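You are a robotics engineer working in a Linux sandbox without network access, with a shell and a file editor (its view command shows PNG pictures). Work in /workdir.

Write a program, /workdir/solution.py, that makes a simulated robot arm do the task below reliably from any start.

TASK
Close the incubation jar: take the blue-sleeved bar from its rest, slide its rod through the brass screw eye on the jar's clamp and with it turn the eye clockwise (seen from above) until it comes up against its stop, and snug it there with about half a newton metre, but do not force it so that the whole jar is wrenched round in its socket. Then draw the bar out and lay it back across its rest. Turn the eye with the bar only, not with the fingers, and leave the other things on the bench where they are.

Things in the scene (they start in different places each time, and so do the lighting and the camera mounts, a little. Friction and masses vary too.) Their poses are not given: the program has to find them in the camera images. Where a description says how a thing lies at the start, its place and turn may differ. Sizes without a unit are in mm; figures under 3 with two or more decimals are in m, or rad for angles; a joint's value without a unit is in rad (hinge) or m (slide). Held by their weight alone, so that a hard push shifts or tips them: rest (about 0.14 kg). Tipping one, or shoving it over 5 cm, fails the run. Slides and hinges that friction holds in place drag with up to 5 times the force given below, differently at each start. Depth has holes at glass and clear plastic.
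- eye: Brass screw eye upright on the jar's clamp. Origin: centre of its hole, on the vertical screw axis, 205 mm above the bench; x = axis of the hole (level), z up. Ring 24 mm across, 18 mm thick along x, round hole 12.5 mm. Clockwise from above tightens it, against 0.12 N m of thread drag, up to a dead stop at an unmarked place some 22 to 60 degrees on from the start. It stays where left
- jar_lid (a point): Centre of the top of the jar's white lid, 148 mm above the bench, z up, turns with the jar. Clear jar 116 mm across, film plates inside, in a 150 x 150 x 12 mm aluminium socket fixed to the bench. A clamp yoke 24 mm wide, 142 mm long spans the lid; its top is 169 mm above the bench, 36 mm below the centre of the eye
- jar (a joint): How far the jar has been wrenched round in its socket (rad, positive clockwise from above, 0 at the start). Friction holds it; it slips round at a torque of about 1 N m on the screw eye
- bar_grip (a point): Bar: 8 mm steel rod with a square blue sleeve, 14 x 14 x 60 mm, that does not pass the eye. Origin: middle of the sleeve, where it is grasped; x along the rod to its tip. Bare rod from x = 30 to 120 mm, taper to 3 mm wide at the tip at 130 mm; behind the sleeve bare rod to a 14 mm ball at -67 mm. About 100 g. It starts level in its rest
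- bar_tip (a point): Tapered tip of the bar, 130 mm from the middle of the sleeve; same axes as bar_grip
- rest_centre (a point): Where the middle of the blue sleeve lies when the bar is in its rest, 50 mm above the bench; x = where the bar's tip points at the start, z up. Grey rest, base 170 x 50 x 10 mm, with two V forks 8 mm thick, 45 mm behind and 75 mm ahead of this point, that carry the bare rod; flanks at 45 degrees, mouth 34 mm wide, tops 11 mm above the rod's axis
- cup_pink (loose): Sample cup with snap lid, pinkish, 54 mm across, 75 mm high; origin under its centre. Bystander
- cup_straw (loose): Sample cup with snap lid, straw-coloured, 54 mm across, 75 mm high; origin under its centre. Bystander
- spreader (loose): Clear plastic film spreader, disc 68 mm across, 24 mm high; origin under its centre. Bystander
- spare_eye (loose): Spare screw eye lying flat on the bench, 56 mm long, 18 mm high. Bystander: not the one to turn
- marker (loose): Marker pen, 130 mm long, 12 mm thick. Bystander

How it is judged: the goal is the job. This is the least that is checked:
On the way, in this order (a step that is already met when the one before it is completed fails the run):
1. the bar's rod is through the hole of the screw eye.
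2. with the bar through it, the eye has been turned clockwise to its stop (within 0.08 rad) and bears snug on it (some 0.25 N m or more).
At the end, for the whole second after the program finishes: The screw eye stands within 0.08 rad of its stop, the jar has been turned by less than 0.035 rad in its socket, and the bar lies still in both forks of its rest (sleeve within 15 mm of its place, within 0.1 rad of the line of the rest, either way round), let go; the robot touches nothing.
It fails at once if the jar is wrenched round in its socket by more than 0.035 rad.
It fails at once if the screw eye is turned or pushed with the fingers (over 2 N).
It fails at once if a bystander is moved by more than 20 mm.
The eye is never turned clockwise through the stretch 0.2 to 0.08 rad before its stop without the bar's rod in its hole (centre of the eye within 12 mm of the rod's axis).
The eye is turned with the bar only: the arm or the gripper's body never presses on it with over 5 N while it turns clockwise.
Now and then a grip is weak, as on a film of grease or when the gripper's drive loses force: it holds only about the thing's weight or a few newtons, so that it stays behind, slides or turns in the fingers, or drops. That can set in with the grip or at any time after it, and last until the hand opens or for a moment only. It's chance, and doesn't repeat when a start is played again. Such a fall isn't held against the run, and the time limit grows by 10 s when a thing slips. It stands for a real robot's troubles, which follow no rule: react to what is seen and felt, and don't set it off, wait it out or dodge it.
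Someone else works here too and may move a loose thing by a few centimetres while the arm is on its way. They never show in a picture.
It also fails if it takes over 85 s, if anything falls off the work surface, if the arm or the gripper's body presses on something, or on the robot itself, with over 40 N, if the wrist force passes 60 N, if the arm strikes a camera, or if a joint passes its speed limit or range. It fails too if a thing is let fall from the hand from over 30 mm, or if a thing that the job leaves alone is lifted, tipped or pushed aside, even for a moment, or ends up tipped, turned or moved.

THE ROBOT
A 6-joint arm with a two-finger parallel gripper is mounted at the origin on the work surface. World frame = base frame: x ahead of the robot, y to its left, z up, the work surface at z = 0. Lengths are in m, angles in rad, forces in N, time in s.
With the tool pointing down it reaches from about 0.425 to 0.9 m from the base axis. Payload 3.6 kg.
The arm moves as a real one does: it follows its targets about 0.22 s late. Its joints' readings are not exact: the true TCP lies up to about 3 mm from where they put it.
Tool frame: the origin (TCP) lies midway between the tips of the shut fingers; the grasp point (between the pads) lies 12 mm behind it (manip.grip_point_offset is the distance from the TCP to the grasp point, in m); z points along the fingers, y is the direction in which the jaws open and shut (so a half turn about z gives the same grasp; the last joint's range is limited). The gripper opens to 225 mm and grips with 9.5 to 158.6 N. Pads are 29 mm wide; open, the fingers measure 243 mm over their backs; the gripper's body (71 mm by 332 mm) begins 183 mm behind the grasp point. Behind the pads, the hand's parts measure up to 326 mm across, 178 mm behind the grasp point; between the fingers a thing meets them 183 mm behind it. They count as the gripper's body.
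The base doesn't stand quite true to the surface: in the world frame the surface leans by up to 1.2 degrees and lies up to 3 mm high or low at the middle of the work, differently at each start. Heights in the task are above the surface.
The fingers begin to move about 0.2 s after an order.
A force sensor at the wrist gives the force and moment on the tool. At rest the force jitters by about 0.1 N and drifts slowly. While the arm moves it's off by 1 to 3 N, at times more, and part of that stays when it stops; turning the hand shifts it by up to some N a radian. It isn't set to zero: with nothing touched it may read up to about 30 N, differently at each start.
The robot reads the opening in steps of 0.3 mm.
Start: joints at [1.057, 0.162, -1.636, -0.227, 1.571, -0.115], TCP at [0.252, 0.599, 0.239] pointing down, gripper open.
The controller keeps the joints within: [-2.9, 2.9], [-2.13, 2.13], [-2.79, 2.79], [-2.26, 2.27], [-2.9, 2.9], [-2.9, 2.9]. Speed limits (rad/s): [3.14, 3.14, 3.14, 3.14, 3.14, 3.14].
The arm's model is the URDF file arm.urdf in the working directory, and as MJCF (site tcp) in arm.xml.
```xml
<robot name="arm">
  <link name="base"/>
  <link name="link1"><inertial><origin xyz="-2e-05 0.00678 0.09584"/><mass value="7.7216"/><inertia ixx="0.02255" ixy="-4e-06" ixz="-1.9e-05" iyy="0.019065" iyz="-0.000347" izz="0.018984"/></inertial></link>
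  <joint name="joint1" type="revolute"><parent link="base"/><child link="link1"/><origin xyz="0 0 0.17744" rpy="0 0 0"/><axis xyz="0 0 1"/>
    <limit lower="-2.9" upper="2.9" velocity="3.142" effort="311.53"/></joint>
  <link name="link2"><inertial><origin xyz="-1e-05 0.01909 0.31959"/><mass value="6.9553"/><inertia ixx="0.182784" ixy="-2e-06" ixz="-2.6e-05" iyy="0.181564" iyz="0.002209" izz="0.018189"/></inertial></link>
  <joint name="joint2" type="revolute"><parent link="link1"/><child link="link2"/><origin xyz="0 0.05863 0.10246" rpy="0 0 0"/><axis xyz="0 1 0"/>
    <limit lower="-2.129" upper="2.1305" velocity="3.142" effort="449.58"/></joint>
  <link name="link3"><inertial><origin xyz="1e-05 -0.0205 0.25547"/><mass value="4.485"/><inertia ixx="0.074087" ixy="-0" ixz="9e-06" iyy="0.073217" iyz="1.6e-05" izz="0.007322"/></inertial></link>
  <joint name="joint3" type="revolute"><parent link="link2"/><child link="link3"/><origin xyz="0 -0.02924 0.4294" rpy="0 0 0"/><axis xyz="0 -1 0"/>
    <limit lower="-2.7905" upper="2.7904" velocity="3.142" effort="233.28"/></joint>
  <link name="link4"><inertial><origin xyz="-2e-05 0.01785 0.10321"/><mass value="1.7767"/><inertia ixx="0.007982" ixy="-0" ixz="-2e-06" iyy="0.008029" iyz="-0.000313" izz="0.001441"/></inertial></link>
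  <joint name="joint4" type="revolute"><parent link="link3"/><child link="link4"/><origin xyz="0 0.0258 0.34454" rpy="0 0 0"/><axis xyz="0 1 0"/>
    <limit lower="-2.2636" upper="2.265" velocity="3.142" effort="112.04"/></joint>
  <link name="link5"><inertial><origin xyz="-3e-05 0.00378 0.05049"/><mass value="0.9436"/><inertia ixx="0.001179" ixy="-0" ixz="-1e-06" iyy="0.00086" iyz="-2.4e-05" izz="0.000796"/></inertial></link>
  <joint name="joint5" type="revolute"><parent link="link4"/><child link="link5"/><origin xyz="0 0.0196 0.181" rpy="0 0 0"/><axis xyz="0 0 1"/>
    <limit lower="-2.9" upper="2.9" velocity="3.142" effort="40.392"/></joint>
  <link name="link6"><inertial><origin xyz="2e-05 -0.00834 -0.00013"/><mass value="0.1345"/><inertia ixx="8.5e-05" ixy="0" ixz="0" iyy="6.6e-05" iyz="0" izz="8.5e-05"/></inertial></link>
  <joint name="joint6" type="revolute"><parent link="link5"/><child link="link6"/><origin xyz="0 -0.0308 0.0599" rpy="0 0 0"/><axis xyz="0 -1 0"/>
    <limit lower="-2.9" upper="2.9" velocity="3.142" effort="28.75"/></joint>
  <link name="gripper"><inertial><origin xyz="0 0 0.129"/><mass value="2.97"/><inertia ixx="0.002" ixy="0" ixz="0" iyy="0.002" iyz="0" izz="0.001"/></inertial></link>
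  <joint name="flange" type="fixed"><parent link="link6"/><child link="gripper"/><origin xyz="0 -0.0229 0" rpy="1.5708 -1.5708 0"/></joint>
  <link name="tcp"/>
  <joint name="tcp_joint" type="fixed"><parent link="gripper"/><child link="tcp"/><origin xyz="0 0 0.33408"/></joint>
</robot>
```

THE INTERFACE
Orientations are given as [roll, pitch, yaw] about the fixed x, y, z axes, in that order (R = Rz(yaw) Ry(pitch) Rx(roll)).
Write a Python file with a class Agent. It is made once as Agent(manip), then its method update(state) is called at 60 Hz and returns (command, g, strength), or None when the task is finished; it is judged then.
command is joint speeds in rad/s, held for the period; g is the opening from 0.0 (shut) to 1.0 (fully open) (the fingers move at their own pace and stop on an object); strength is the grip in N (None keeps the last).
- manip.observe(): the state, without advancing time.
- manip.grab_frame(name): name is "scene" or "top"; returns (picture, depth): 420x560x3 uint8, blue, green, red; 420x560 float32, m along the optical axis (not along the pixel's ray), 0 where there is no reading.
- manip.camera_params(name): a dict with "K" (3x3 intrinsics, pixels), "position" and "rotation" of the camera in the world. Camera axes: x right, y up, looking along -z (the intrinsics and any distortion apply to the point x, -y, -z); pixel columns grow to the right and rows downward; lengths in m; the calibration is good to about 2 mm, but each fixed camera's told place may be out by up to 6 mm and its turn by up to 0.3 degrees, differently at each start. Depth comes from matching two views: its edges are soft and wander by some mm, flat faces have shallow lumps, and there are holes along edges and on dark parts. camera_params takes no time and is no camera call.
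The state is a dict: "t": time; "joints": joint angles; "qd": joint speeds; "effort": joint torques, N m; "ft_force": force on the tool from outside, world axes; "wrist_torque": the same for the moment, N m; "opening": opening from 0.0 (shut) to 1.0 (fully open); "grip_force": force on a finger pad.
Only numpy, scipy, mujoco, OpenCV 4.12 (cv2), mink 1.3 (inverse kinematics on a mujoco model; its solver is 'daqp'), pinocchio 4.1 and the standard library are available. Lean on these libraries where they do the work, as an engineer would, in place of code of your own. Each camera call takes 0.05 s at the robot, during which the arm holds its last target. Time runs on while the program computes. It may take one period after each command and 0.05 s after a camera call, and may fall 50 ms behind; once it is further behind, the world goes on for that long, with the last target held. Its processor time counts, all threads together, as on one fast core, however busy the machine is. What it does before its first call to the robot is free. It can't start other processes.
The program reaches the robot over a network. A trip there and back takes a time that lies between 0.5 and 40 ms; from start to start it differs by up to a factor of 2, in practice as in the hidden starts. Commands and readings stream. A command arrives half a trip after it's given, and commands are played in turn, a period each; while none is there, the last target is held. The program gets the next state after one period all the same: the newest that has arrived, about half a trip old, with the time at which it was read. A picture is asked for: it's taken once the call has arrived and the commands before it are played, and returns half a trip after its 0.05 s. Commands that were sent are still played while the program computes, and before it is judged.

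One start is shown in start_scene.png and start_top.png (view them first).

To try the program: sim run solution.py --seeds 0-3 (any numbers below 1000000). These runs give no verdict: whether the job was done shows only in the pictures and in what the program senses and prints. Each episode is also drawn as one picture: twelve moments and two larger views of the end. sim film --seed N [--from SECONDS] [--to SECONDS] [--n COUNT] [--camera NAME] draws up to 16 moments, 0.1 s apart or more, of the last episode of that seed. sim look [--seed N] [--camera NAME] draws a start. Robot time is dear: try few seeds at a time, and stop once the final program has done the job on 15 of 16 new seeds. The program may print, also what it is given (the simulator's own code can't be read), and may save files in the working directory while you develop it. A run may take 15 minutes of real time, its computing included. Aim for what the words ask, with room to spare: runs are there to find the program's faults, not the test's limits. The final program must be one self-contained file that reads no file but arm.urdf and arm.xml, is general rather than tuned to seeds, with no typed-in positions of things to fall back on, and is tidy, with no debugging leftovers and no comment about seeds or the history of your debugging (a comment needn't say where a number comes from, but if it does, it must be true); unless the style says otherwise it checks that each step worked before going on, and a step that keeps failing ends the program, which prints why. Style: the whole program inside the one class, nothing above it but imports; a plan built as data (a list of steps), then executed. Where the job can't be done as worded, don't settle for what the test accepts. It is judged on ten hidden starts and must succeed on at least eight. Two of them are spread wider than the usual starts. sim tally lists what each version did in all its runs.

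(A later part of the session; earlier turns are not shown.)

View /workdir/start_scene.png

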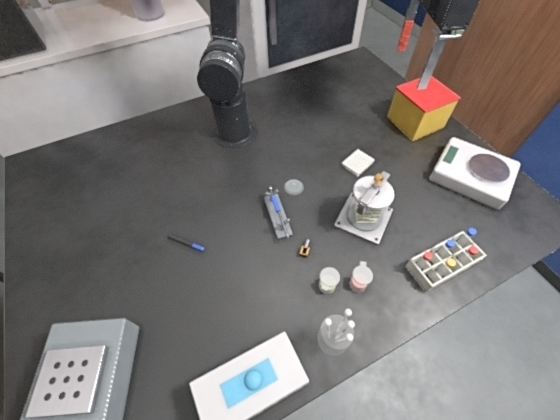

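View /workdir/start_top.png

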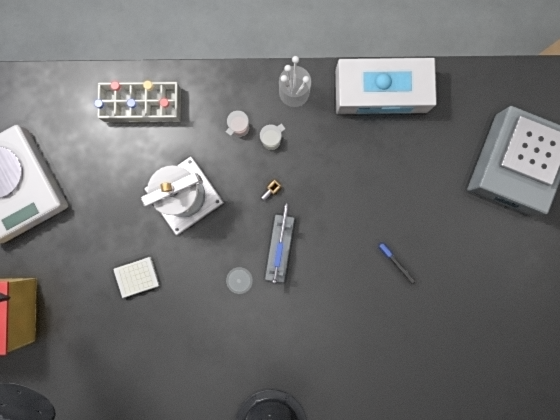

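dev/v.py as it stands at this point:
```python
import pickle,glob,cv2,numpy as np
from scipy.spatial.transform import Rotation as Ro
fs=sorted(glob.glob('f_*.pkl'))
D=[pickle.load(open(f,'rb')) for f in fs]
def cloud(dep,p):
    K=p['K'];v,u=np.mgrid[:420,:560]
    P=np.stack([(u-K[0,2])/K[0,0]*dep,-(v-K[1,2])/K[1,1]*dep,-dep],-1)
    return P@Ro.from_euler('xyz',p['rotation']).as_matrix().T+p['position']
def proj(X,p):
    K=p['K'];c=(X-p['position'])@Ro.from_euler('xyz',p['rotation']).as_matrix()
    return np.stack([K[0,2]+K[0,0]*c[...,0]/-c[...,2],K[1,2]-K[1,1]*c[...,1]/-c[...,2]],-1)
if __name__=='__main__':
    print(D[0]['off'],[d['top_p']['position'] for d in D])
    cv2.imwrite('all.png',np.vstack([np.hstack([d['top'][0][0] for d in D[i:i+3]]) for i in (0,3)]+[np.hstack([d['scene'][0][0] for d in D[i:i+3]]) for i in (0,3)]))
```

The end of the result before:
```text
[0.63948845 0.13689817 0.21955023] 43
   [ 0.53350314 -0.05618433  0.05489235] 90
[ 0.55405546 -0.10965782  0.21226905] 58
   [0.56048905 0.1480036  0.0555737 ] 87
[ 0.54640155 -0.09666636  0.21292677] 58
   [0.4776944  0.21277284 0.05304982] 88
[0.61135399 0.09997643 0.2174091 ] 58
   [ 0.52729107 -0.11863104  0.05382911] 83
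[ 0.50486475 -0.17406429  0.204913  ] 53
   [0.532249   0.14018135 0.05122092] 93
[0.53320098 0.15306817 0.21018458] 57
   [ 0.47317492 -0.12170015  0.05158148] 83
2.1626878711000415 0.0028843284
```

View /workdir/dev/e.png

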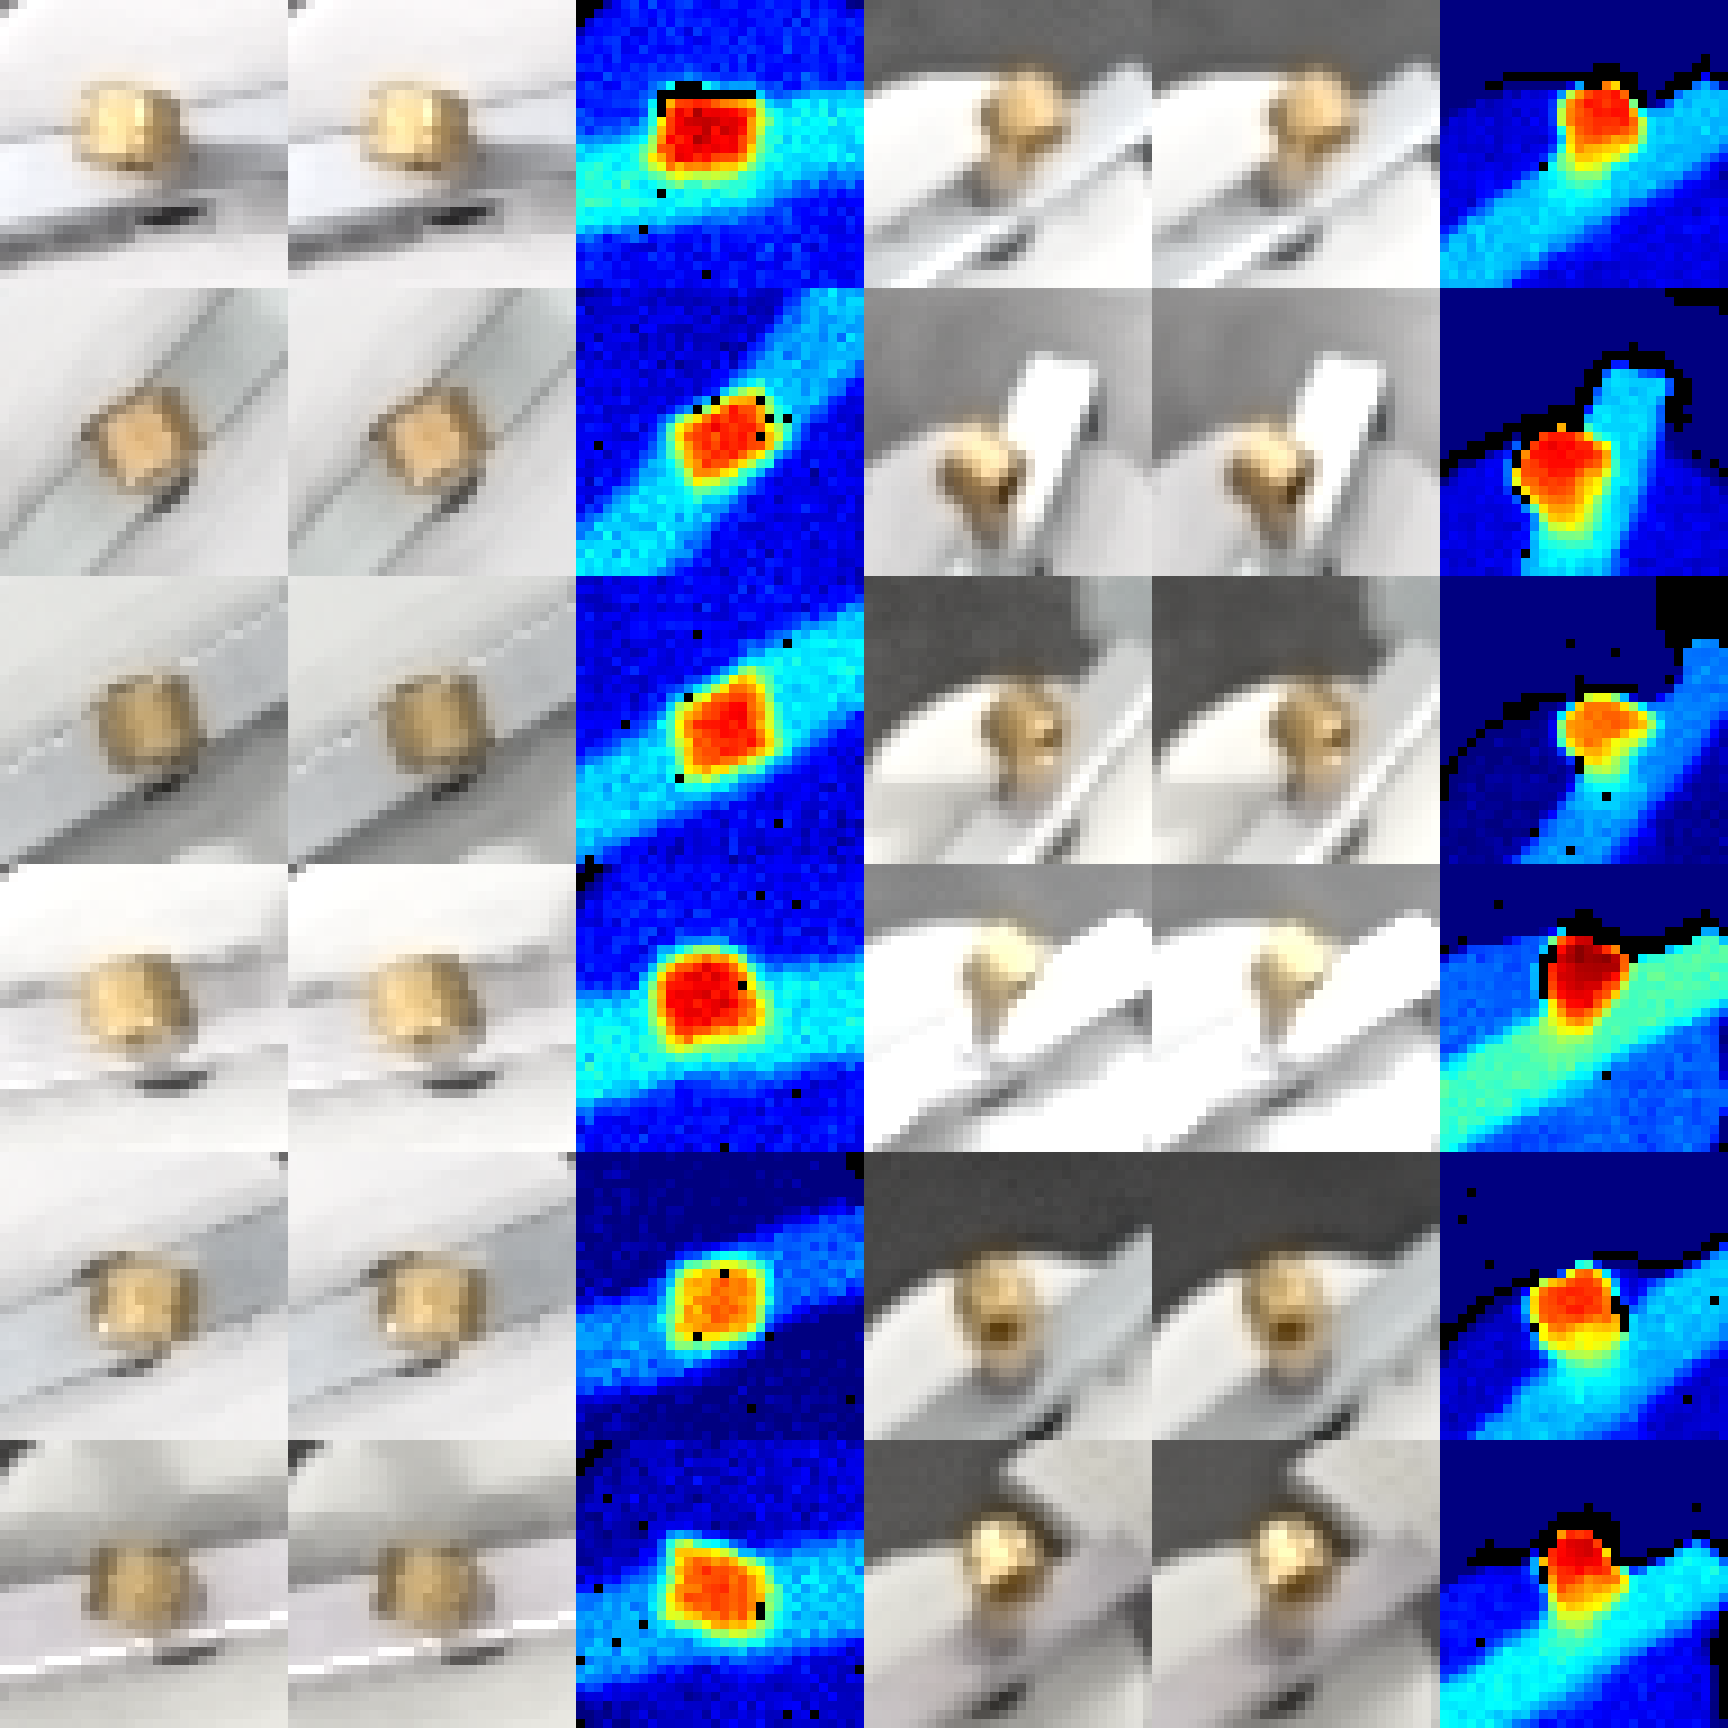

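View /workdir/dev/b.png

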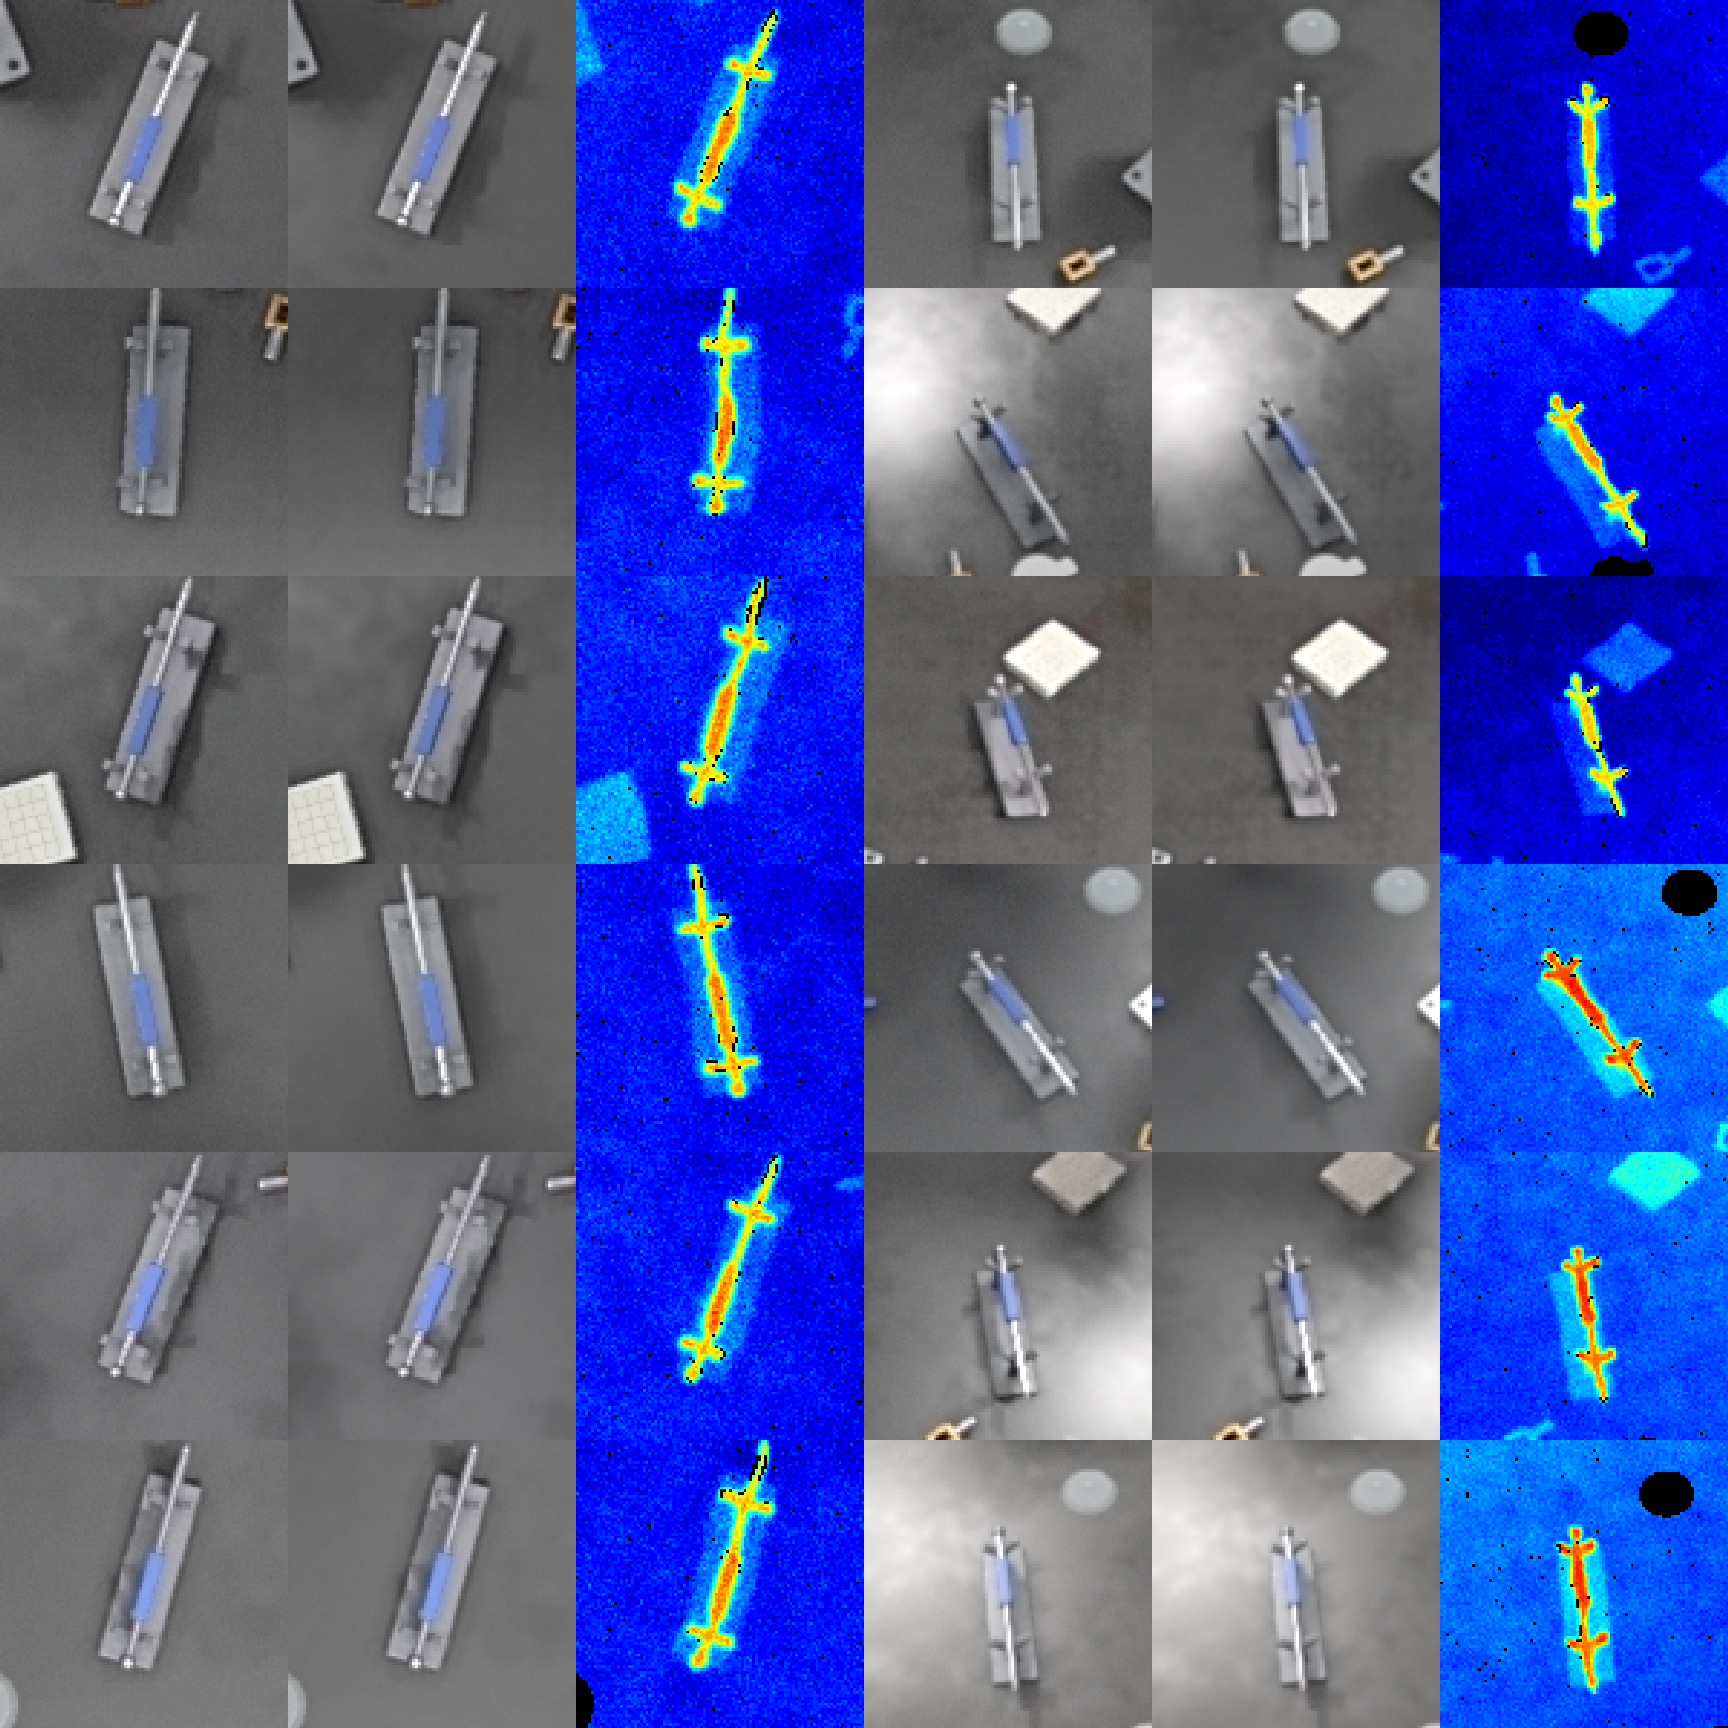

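```bash
cd /workdir/dev; cat > z2.py <<'E'
from v import *
rows=[]
for d in D:
    for c in('top','scene'):
        dep=np.median([f[1] for f in d[c]],0);P=cloud(dep,d[c+'_p'])
        Q=P[(dep>0)&(P[...,0]>.25)&(P[...,0]<.8)&(abs(P[...,1])<.45)&(abs(P[...,2])<.03)]
        A=np.c_[Q[:,0]-.55,Q[:,1],np.ones(len(Q))];k=np.ones(len(Q),bool)
        for t in(.01,.005,.004,.004):
            w=np.linalg.lstsq(A[k],Q[k,2],rcond=None)[0];r=Q[:,2]-A@w;k=abs(r)<t
        print(c,np.round(w*[57.3,57.3,1000],2),r[k].std())
for d in D[:3]:
    im=d['top'][0][0];dep=d['top'][0][1]
    P=cloud(dep,d['top_p']);h=cv2.cvtColor(im,cv2.COLOR_BGR2HSV)
    m=(h[...,0]>8)&(h[...,0]<28)&(h[...,1]>80)&(P[...,2]>.16)&(P[...,2]<.25)&(abs(P[...,1])<.35)&(P[...,0]>.3)
    e=np.median(P[m],0);e[2]=.205;r=12
    for c in('top','scene'):
        u,v=proj(e,d[c+'_p']).round().astype(int);row=[]
        for f in d[c][:3]:
            z=cloud(f[1],d[c+'_p'])[...,2]
            row.append(cv2.applyColorMap(np.clip((z-.14)/.09*255,0,255).astype(np.uint8),cv2.COLORMAP_JET))
        im=np.mean([f[0] for f in d[c]],0);Y=im@[.114,.587,.299]
        for q in(Y,(im[...,2]-im[...,0])*2.5+20,(im[...,2]-im[...,0])/Y*400+20):row.append(np.repeat(np.clip(q,0,255).astype(np.uint8)[...,None],3,2))
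        rows.append(np.hstack([cv2.resize(q[v-r:v+r,u-r:u+r],(240,240),interpolation=cv2.INTER_NEAREST) for q in row]))
cv2.imwrite('e.png',np.vstack(rows))
E
python z2.py
```

View /workdir/dev/e.png

```text
top [0.31 0.82 1.85] 0.0016347406973506395
scene [ 0.14  1.02 -3.23] 0.0011389001241483827
top [-1.17  0.16  1.08] 0.0016347174879166606
scene [-0.95  0.01  0.48] 0.0011401962769310057
top [1.08 0.16 1.2 ] 0.00164586508833227
scene [ 1.21  0.22 -5.29] 0.0011498597899918005
top [-0.1   0.73  1.78] 0.00161946211000106
scene [-0.26  0.84  9.9 ] 0.0011235996395873129
top [-0.12  1.03 -4.82] 0.0016407945633894732
scene [-0.17  0.78  1.86] 0.001136300929037242
top [-0.75 -0.09 -2.41] 0.0016354027166517687
scene [-0.91 -0.26  3.75] 0.001158753187574797
```

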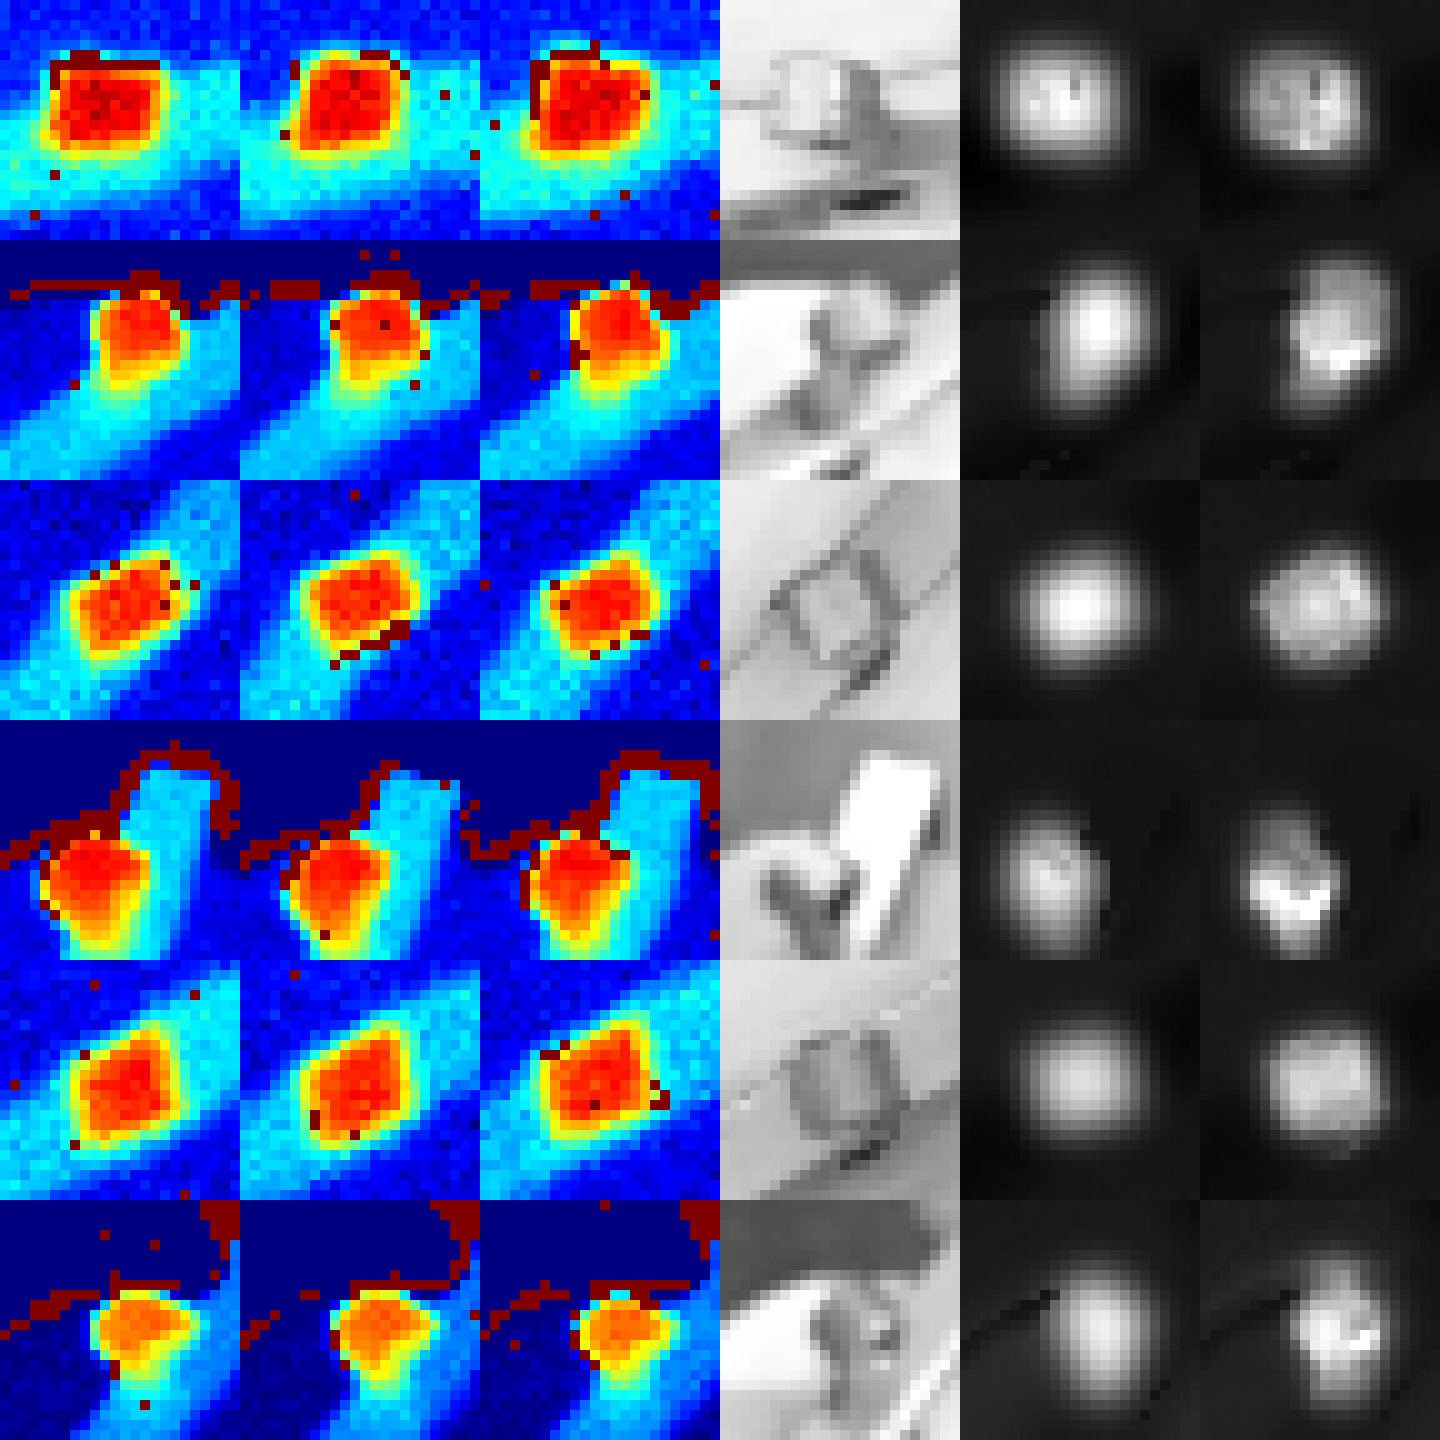

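```bash
cd /workdir/dev; cat > ef.py <<'E'
from v import *
import time
from scipy.optimize import minimize
def fit(im,p,e,yoke):
    K=p['K'];R=Ro.from_euler('xyz',p['rotation']).as_matrix();C=p['position']
    u0,v0=proj(e,p).round().astype(int);r=10;S=4;n=2*r+1
    g=(np.arange(n*S)+.5)/S-.5-r;u,v=np.meshgrid(u0+g,v0+g)
    rays=np.stack([(u-K[0,2])/K[0,0],-(v-K[1,2])/K[1,1],-np.ones_like(u)],-1)@R.T
    rays=rays.astype(np.float32)
    patch=im[v0-r:v0+r+1,u0-r:u0+r+1].astype(np.float32)
    Y=patch@np.float32([.114,.587,.299]);Cb=Y-patch[...,0]
    down=lambda a:cv2.resize(a,(n,n),interpolation=cv2.INTER_AREA)
    hat=lambda x,k:np.maximum(0,1-abs(x[...,None]-k)/(k[1]-k[0])).astype(np.float32)
    G=C+rays*((e[2]-.036-C[2])/rays[...,2:])-e
    bg=down(hat(G[...,:2]@[-np.sin(yoke),np.cos(yoke)],np.linspace(-.04,.04,21)))
    uu,vv=np.mgrid[-r:r+1,-r:r+1];W=(np.hypot(uu,vv)<9).ravel()
    def cost(x,out=False):
        c,s=np.cos(x[2]),np.sin(x[2]);Rz=np.float32([[c,-s,0],[s,c,0],[0,0,1]])
        o=((C-e-[x[0]/1e3,x[1]/1e3,0])@Rz).astype(np.float32);d=rays@Rz
        a=d[...,1]**2+d[...,2]**2;t0=-(o[1]*d[...,1]+o[2]*d[...,2])/a
        miss=(o[1]*d[...,2]-o[2]*d[...,1])/np.sqrt(a)
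        h=np.sqrt(np.maximum(.012**2-miss**2,0)/a)
        x1=o[0]+(t0-h)*d[...,0];x2=o[0]+(t0+h)*d[...,0]
        soft=lambda q:np.clip(q/.0006+.5,0,1)
        side=soft(.012-abs(miss))
        rim=side*soft(.009-abs(x1));cov=side*soft(.009-np.minimum(x1,x2))*soft(np.maximum(x1,x2)+.009)
        F=down(np.dstack([hat(miss,np.linspace(-.012,.012,7))*rim[...,None],cov-rim]).astype(np.float32))
        B=bg*(1-F.sum(2,keepdims=True))
        tot=0;o_=[]
        for A,y in((cv2.GaussianBlur(np.dstack([F,B]),(0,0),.45),Y),(np.dstack([cv2.GaussianBlur(F,(0,0),SIG),np.ones((n,n))]),Cb)):
            A=A.reshape(n*n,-1).astype(float);Aw=A[W];yw=y.ravel()[W];m=yw.mean()
            w=np.linalg.solve(Aw.T@Aw+.01*np.eye(A.shape[1]),Aw.T@(yw-m));res=Aw@w+m-yw
            tot+=np.log(np.mean(np.sqrt(res**2+4)));o_+=[y,(A@w+m).reshape(n,n)]
        return o_ if out else tot
    best=[]
    for y0 in np.radians([-60,-30,0,30,60,90]):
        x0=np.array([0,0,y0]);q=minimize(cost,x0,method='Nelder-Mead',options=dict(initial_simplex=np.vstack([x0,x0+np.diag([1,1,.2])]),xatol=.02,fatol=.002,maxfev=80))
        best.append((q.fun,*q.x))
    best.sort();return np.array(best),cost(np.array(best[0][1:]),True)
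SIG=1.3
rows=[]
for d in D:
    p=d['top_p'];im=np.mean([f[0] for f in d['top']],0);dep=np.median([f[1] for f in d['top']],0)
    P=cloud(dep,p);m=(im[...,2]-im[...,0]>30)&(P[...,2]>.185)&(P[...,2]<.25)&(abs(P[...,1])<.35)&(P[...,0]>.3)
    e=np.mean(P[m],0);e[2]=np.percentile(P[m][:,2],80)-.011
    k=(np.linalg.norm(P[...,:2]-e[:2],axis=2)<.08)&(abs(P[...,2]-e[2]+.036)<.007)
    a=np.linalg.svd(P[k][:,:2]-P[k][:,:2].mean(0),full_matrices=False)[2][0];yoke=np.arctan2(a[1],a[0])
    t=time.time();b,o=fit(im,p,e,yoke);b[:,3]=np.degrees(b[:,3]);print(e.round(4),np.degrees(yoke).round(),np.degrees(np.arctan2(e[1],e[0])).round(),round(time.time()-t,2));print(b.round(2))
    rows.append(np.hstack([cv2.resize(np.clip(q*s,0,255).astype(np.uint8),(252,252),interpolation=cv2.INTER_NEAREST) for q,s in zip(o,(1,1,3,3))]))
cv2.imwrite('e.png',np.vstack(rows))
E
OMP_NUM_THREADS=1 python ef.py
```

View /workdir/dev/e.png

```text
[0.6405 0.1399 0.2089] -78.0 12.0 0.18
[[  3.94   1.64   0.21  -7.28]
 [  3.94   1.63   0.21  -7.26]
 [  3.94   1.65   0.23  -7.19]
 [  4.16   0.97   1.17  83.24]
 [  4.16   1.01   1.13  83.66]
 [  4.48   0.61  -0.17 -50.11]]
[ 0.555  -0.1091  0.204 ] 137.0 -11.0 0.18
[[  3.47  -0.67  -1.14  24.55]
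 [  3.47  -0.68  -1.14  24.53]
 [  3.47  -0.67  -1.14  24.44]
 [  3.89   1.06   1.22 -57.91]
 [  3.89   1.05   1.28 -58.19]
 [  3.9   -1.58  -0.49 121.06]]
[ 0.5474 -0.0968  0.2044] 121.0 -10.0 0.17
[[ 3.1200e+00  3.0000e-02 -4.2000e-01  1.6550e+01]
 [ 3.1200e+00  3.0000e-02 -4.3000e-01  1.6520e+01]
 [ 3.1200e+00  2.0000e-02 -4.0000e-01  1.6510e+01]
 [ 3.1200e+00  3.0000e-02 -4.1000e-01  1.6450e+01]
 [ 3.6900e+00  1.6200e+00  3.9000e-01 -7.1830e+01]
 [ 3.7000e+00  7.1000e-01  3.1000e-01  1.1834e+02]]
[0.6125 0.1024 0.2085] -82.0 9.0 0.2
[[  3.41  -0.26  -1.94  12.87]
 [  3.41  -0.25  -1.94  12.89]
 [  3.41  -0.28  -1.92  12.94]
 [  3.88  -0.79  -0.31 101.13]
 [  3.88  -0.79  -0.31 101.25]
 [  3.88  -0.35  -0.   -81.44]]
[ 0.5048 -0.1742  0.1967] -71.0 -19.0 0.19
[[ 3.78 -0.25  0.24 -9.37]
 [ 3.78 -0.25  0.24 -9.41]
 [ 3.78 -0.32  0.21 -8.85]
 [ 3.78 -0.31  0.22 -8.88]
 [ 4.07  2.36  0.39 82.45]
 [ 4.07  2.35  0.4  82.43]]
[0.5335 0.1543 0.2009] -78.0 16.0 0.19
[[ 3.370e+00  1.800e-01  3.300e-01 -1.099e+01]
 [ 3.370e+00  1.800e-01  3.400e-01 -1.095e+01]
 [ 3.370e+00  1.800e-01  3.300e-01 -1.110e+01]
 [ 3.380e+00  3.000e-02 -1.200e-01 -1.149e+01]
 [ 3.700e+00 -1.100e-01 -4.800e-01  7.976e+01]
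 [ 3.700e+00 -1.000e-01 -4.800e-01  7.982e+01]]
```

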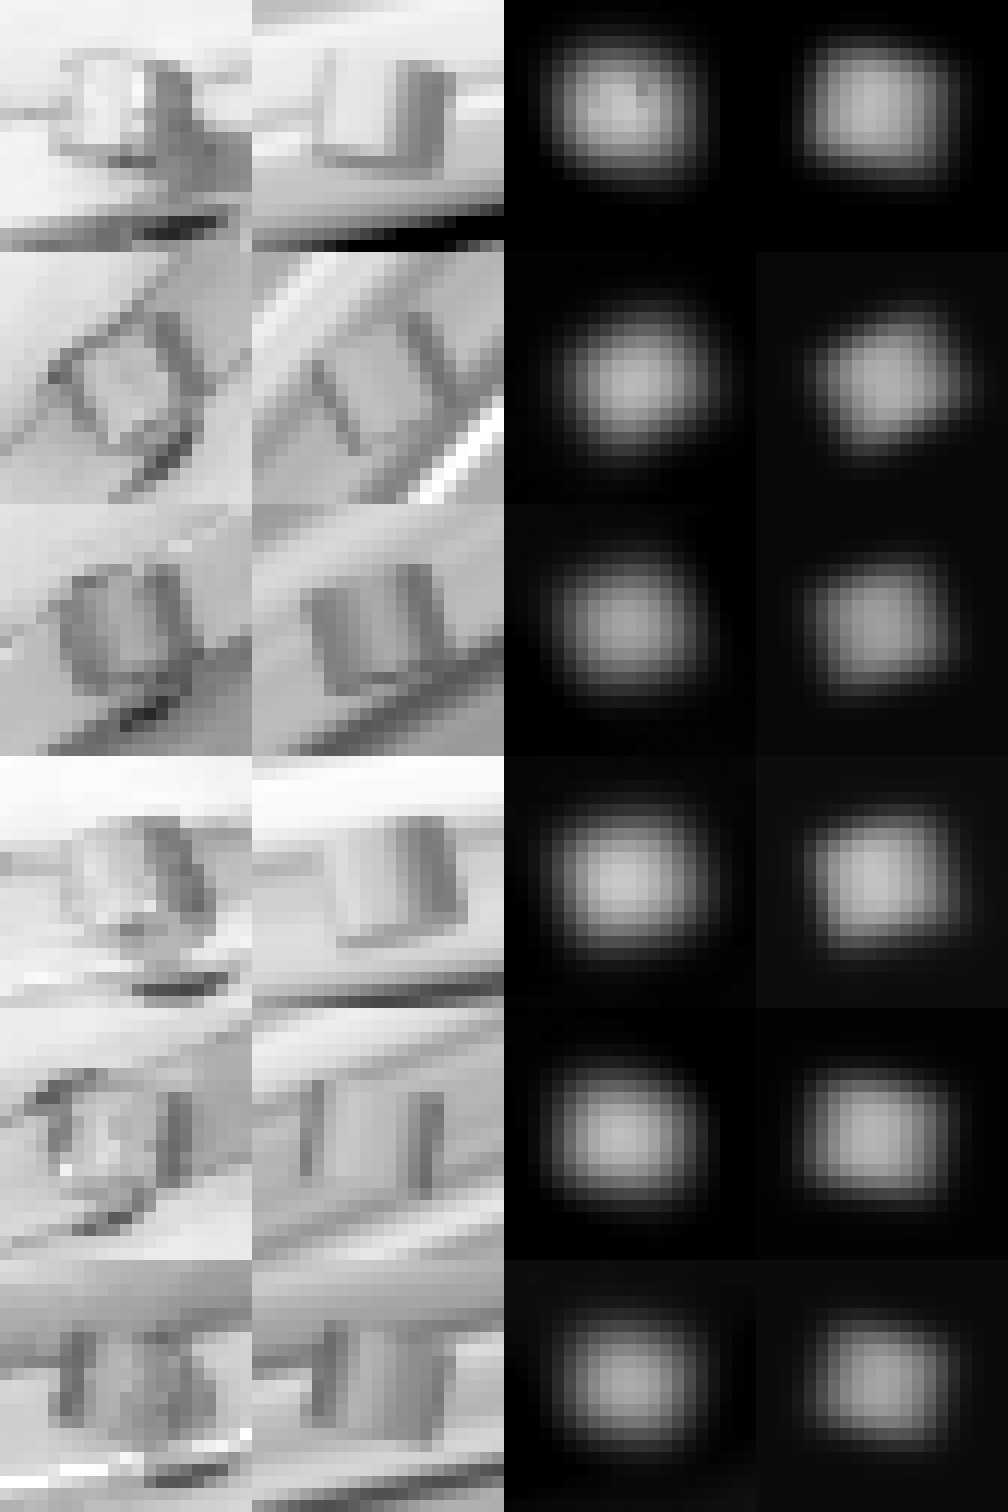

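```bash
cd /workdir/dev; for s in 1.5 1.7 1.9 2.2; do sed "s/^SIG=1.3/SIG=$s/; s/;print(b.round(2))/;print('   ',b[0].round(2),b[np.argmax(abs(b[:,3]-b[0,3])>30)].round(2))/" ef.py > ef2.py; echo $s; python ef2.py | grep '^   '; done
cat > exp1.py <<'E'
import numpy as np, mujoco, mink, cv2, pickle
from scipy.spatial.transform import Rotation as Ro
class Agent:
    def __init__(s,manip):
        s.m=manip;s.model=mujoco.MjModel.from_xml_path('arm.xml');s.cfg=mink.Configuration(s.model)
        s.task=mink.FrameTask('tcp','site',1.,1.);s.g=.25;s.f=60;s.log=[];s.pics=[];s.gen=s.run();s.tag=''
    def update(s,st):
        s.s=st
        if not s.log:s.cfg.update(st['joints'])
        q=s.cfg.q.copy()
        try:next(s.gen)
        except StopIteration:
            pickle.dump((s.log,s.pics),open('/workdir/dev/exp1.pkl','wb'));return None
        s.log.append(dict(st,cmd=q,tag=s.tag));return (s.cfg.q-q)*60,s.g,s.f
    def set(s,p,yaw):
        R=Ro.from_euler('xyz',[np.pi,0,yaw]).as_matrix()
        s.task.set_target(mink.SE3.from_rotation_and_translation(mink.SO3.from_matrix(R),p))
        for i in range(2):s.cfg.integrate_inplace(mink.solve_ik(s.cfg,[s.task],1/60,'daqp',1e-9),1/60)
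        s.p,s.yaw=np.array(p),yaw
    def move(s,p,yaw,T,tag,lin=False,w=.7):
        s.tag=tag;p0,y0=s.p,s.yaw;n=int(T*60)
        for i in range(1,n+1):
            u=i/n;u=u if lin else u**3*(10-15*u+6*u*u);s.set(p0+(p-p0)*u,y0+(yaw-y0)*u);yield
        s.tag=tag+'_w'
        for i in range(int(w*60)):yield
    def look(s):
        d={c:[s.m.grab_frame(c) for i in range(2)] for c in('top','scene')}
        d.update({c+'_p':s.m.camera_params(c) for c in('top','scene')});d['st']=s.s;d['p']=s.p;d['yaw']=s.yaw;s.pics.append(d)
    def run(s):
        T=s.cfg.get_transform_frame_to_world('tcp','site');s.p=T.translation();s.yaw=T.rotation().compute_yaw_radians();print(s.p,s.yaw)
        yield
        s.look();d=s.pics[0];p=d['top_p'];im,dep=d['top'][0]
        K=p['K'];v,u=np.mgrid[:420,:560]
        P=np.stack([(u-K[0,2])/K[0,0]*dep,-(v-K[1,2])/K[1,1]*dep,-dep],-1)@Ro.from_euler('xyz',p['rotation']).as_matrix().T+p['position']
        h=cv2.cvtColor(im,cv2.COLOR_BGR2HSV)
        mb=(h[...,0]>100)&(h[...,0]<125)&(h[...,1]>100)&(P[...,2]>.035)&(P[...,2]<.07)&(abs(P[...,1])<.25)&(P[...,0]>.3)&(P[...,0]<.75)
        b=P[mb].mean(0);k=(np.linalg.norm(P[...,:2]-b[:2],axis=2)<.14)&(abs(P[...,2]-.052)<.012)&(abs(P[...,1]-b[1])<.06)
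        a=np.linalg.svd(P[k][:,:2]-P[k][:,:2].mean(0),full_matrices=False)[2][0];yb=np.arctan(a[1]/a[0]);b[2]=.04
        flip=np.pi*np.round((s.yaw-1.057)/np.pi);yb+=flip;print(b,yb)
        e=np.array([.6125,.1005,.2085]);ye=np.radians(13)+flip;ax=np.array([np.cos(ye-flip),np.sin(ye-flip),0]);z=np.array([0,0,1.]);lat=np.cross(z,ax)
        yield from s.move(s.p+z*.06,s.yaw,.7,'up',w=0)
        yield from s.move(np.r_[b[:2],.28],yb,2.5,'over',w=0)
        yield from s.move(b+z*.05,yb,1.5,'pre');s.look()
        yield from s.move(b,yb,1,'down');s.g=0
        yield from s.move(b,yb,1.5,'close');s.look()
        yield from s.move(b+z*.05,yb,1,'lift');s.look()
        yield from s.move(b+z*.22,yb,1.5,'lift2');s.look()
        yield from s.move(e-ax*.11+z*.025,ye,2,'hover');s.look()
        h=s.p
        yield from s.move(h+lat*.015,ye,2,'lat7',True)
        yield from s.move(h,ye,1,'lat15',True)
        yield from s.move(h+z*.015,ye,2,'z7',True)
        yield from s.move(h,ye,1,'z15',True)
        for i in range(1,241):
            s.tag='arc';t=-.8*i/240;s.set(e+z*.025-Ro.from_euler('z',t).apply(ax)*.11,ye+t);yield
        yield from s.move(s.p,s.yaw,.1,'arc');s.look()
        yield from s.move(h,ye,1.5,'back');F0=s.s['ft_force'];s.tag='touch'
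        for i in range(400):
            s.set(s.p-z*.005/60,ye);yield
            if s.s['ft_force'][2]-F0[2]>3:break
        yield from s.move(s.p,ye,.1,'touched');s.look()
        yield from s.move(h,ye,1,'off')
E
cd ..; sim run dev/exp1.py --seeds 0
```

```text
1.5
    [ 3.85  1.6  -0.01 -7.07] [ 4.06  0.91  1.28 83.42]
    [ 3.37 -0.79 -1.2  24.81] [  3.79   1.07   1.18 -58.15]
    [ 3.04  0.03 -0.42 16.61] [  3.6    1.66   0.39 108.07]
    [ 3.31 -0.25 -2.15 12.69] [  3.78  -1.26  -0.31 -73.92]
    [ 3.68 -0.5  -0.71 -9.19] [ 3.97  2.32  0.19 83.42]
    [  3.29   0.16   0.33 -11.03] [ 3.63 -0.19 -0.54 79.53]
1.7
    [ 3.79  1.56 -0.07 -7.44] [  3.98   0.9    1.37 -95.9 ]
    [ 3.3  -0.83 -1.23 24.66] [  3.71   1.08   1.15 -58.14]
    [ 2.980e+00  1.000e-02 -4.300e-01  1.656e+01] [  3.54   1.67   0.34 -72.23]
    [ 3.23 -0.23 -2.24 12.43] [  3.7   -1.27  -0.25 105.76]
    [ 3.62 -0.57 -0.71 -9.34] [3.890e+00 2.330e+00 8.000e-02 8.329e+01]
    [  3.23   0.05   0.36 -10.88] [ 3.59 -0.2  -0.6  79.45]
1.9
    [ 3.76  1.52 -0.38 -8.01] [ 3.93  0.68  1.41 84.24]
    [ 3.28 -0.85 -1.25 24.68] [  3.66   1.08   1.13 -58.18]
    [ 2.95 -0.02 -0.4  16.43] [  3.5    1.8    0.22 106.07]
    [ 3.19 -0.24 -2.36 12.18] [  3.66  -1.23  -0.25 106.1 ]
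    [ 3.6  -0.65 -0.67 -9.46] [ 3.84  2.32  0.   83.09]
    [ 3.2  -0.11  0.27 -9.87] [ 3.57 -0.21 -0.64 79.33]
2.2
    [ 3.77  1.46 -0.66 -7.99] [  3.91   0.41   1.48 -95.08]
    [ 3.3  -1.01 -1.51 24.67] [  3.62   1.07   1.17 -58.13]
    [ 2.94 -0.1  -0.41 16.89] [  3.5    1.88   0.12 104.62]
    [ 3.17 -0.24 -2.7  11.16] [  3.64  -1.54  -0.4  108.58]
    [ 3.61 -0.64  0.34 -8.84] [ 3.820e+00  2.390e+00 -8.000e-02  8.274e+01]
    [ 3.19 -0.28  0.32 -9.23] [ 3.54 -2.18 -0.22 73.38]
seed 0: ran (42.01 s, 0.12 s of it while the program computed)
  peaks (forces smoothed over 0.04 s; joint_speed as a share of its limit): {'wrist_N': 7.14, 'joint_speed': 0.39}
  printed:
    [0.25226786 0.59876949 0.2380515 ] 1.1720235170200275
    [ 0.52748144 -0.11806923  0.04      ] 0.17687844553292556
seed 0 drawn, picture: /workdir/pics/film_7_0.png
1 run
```

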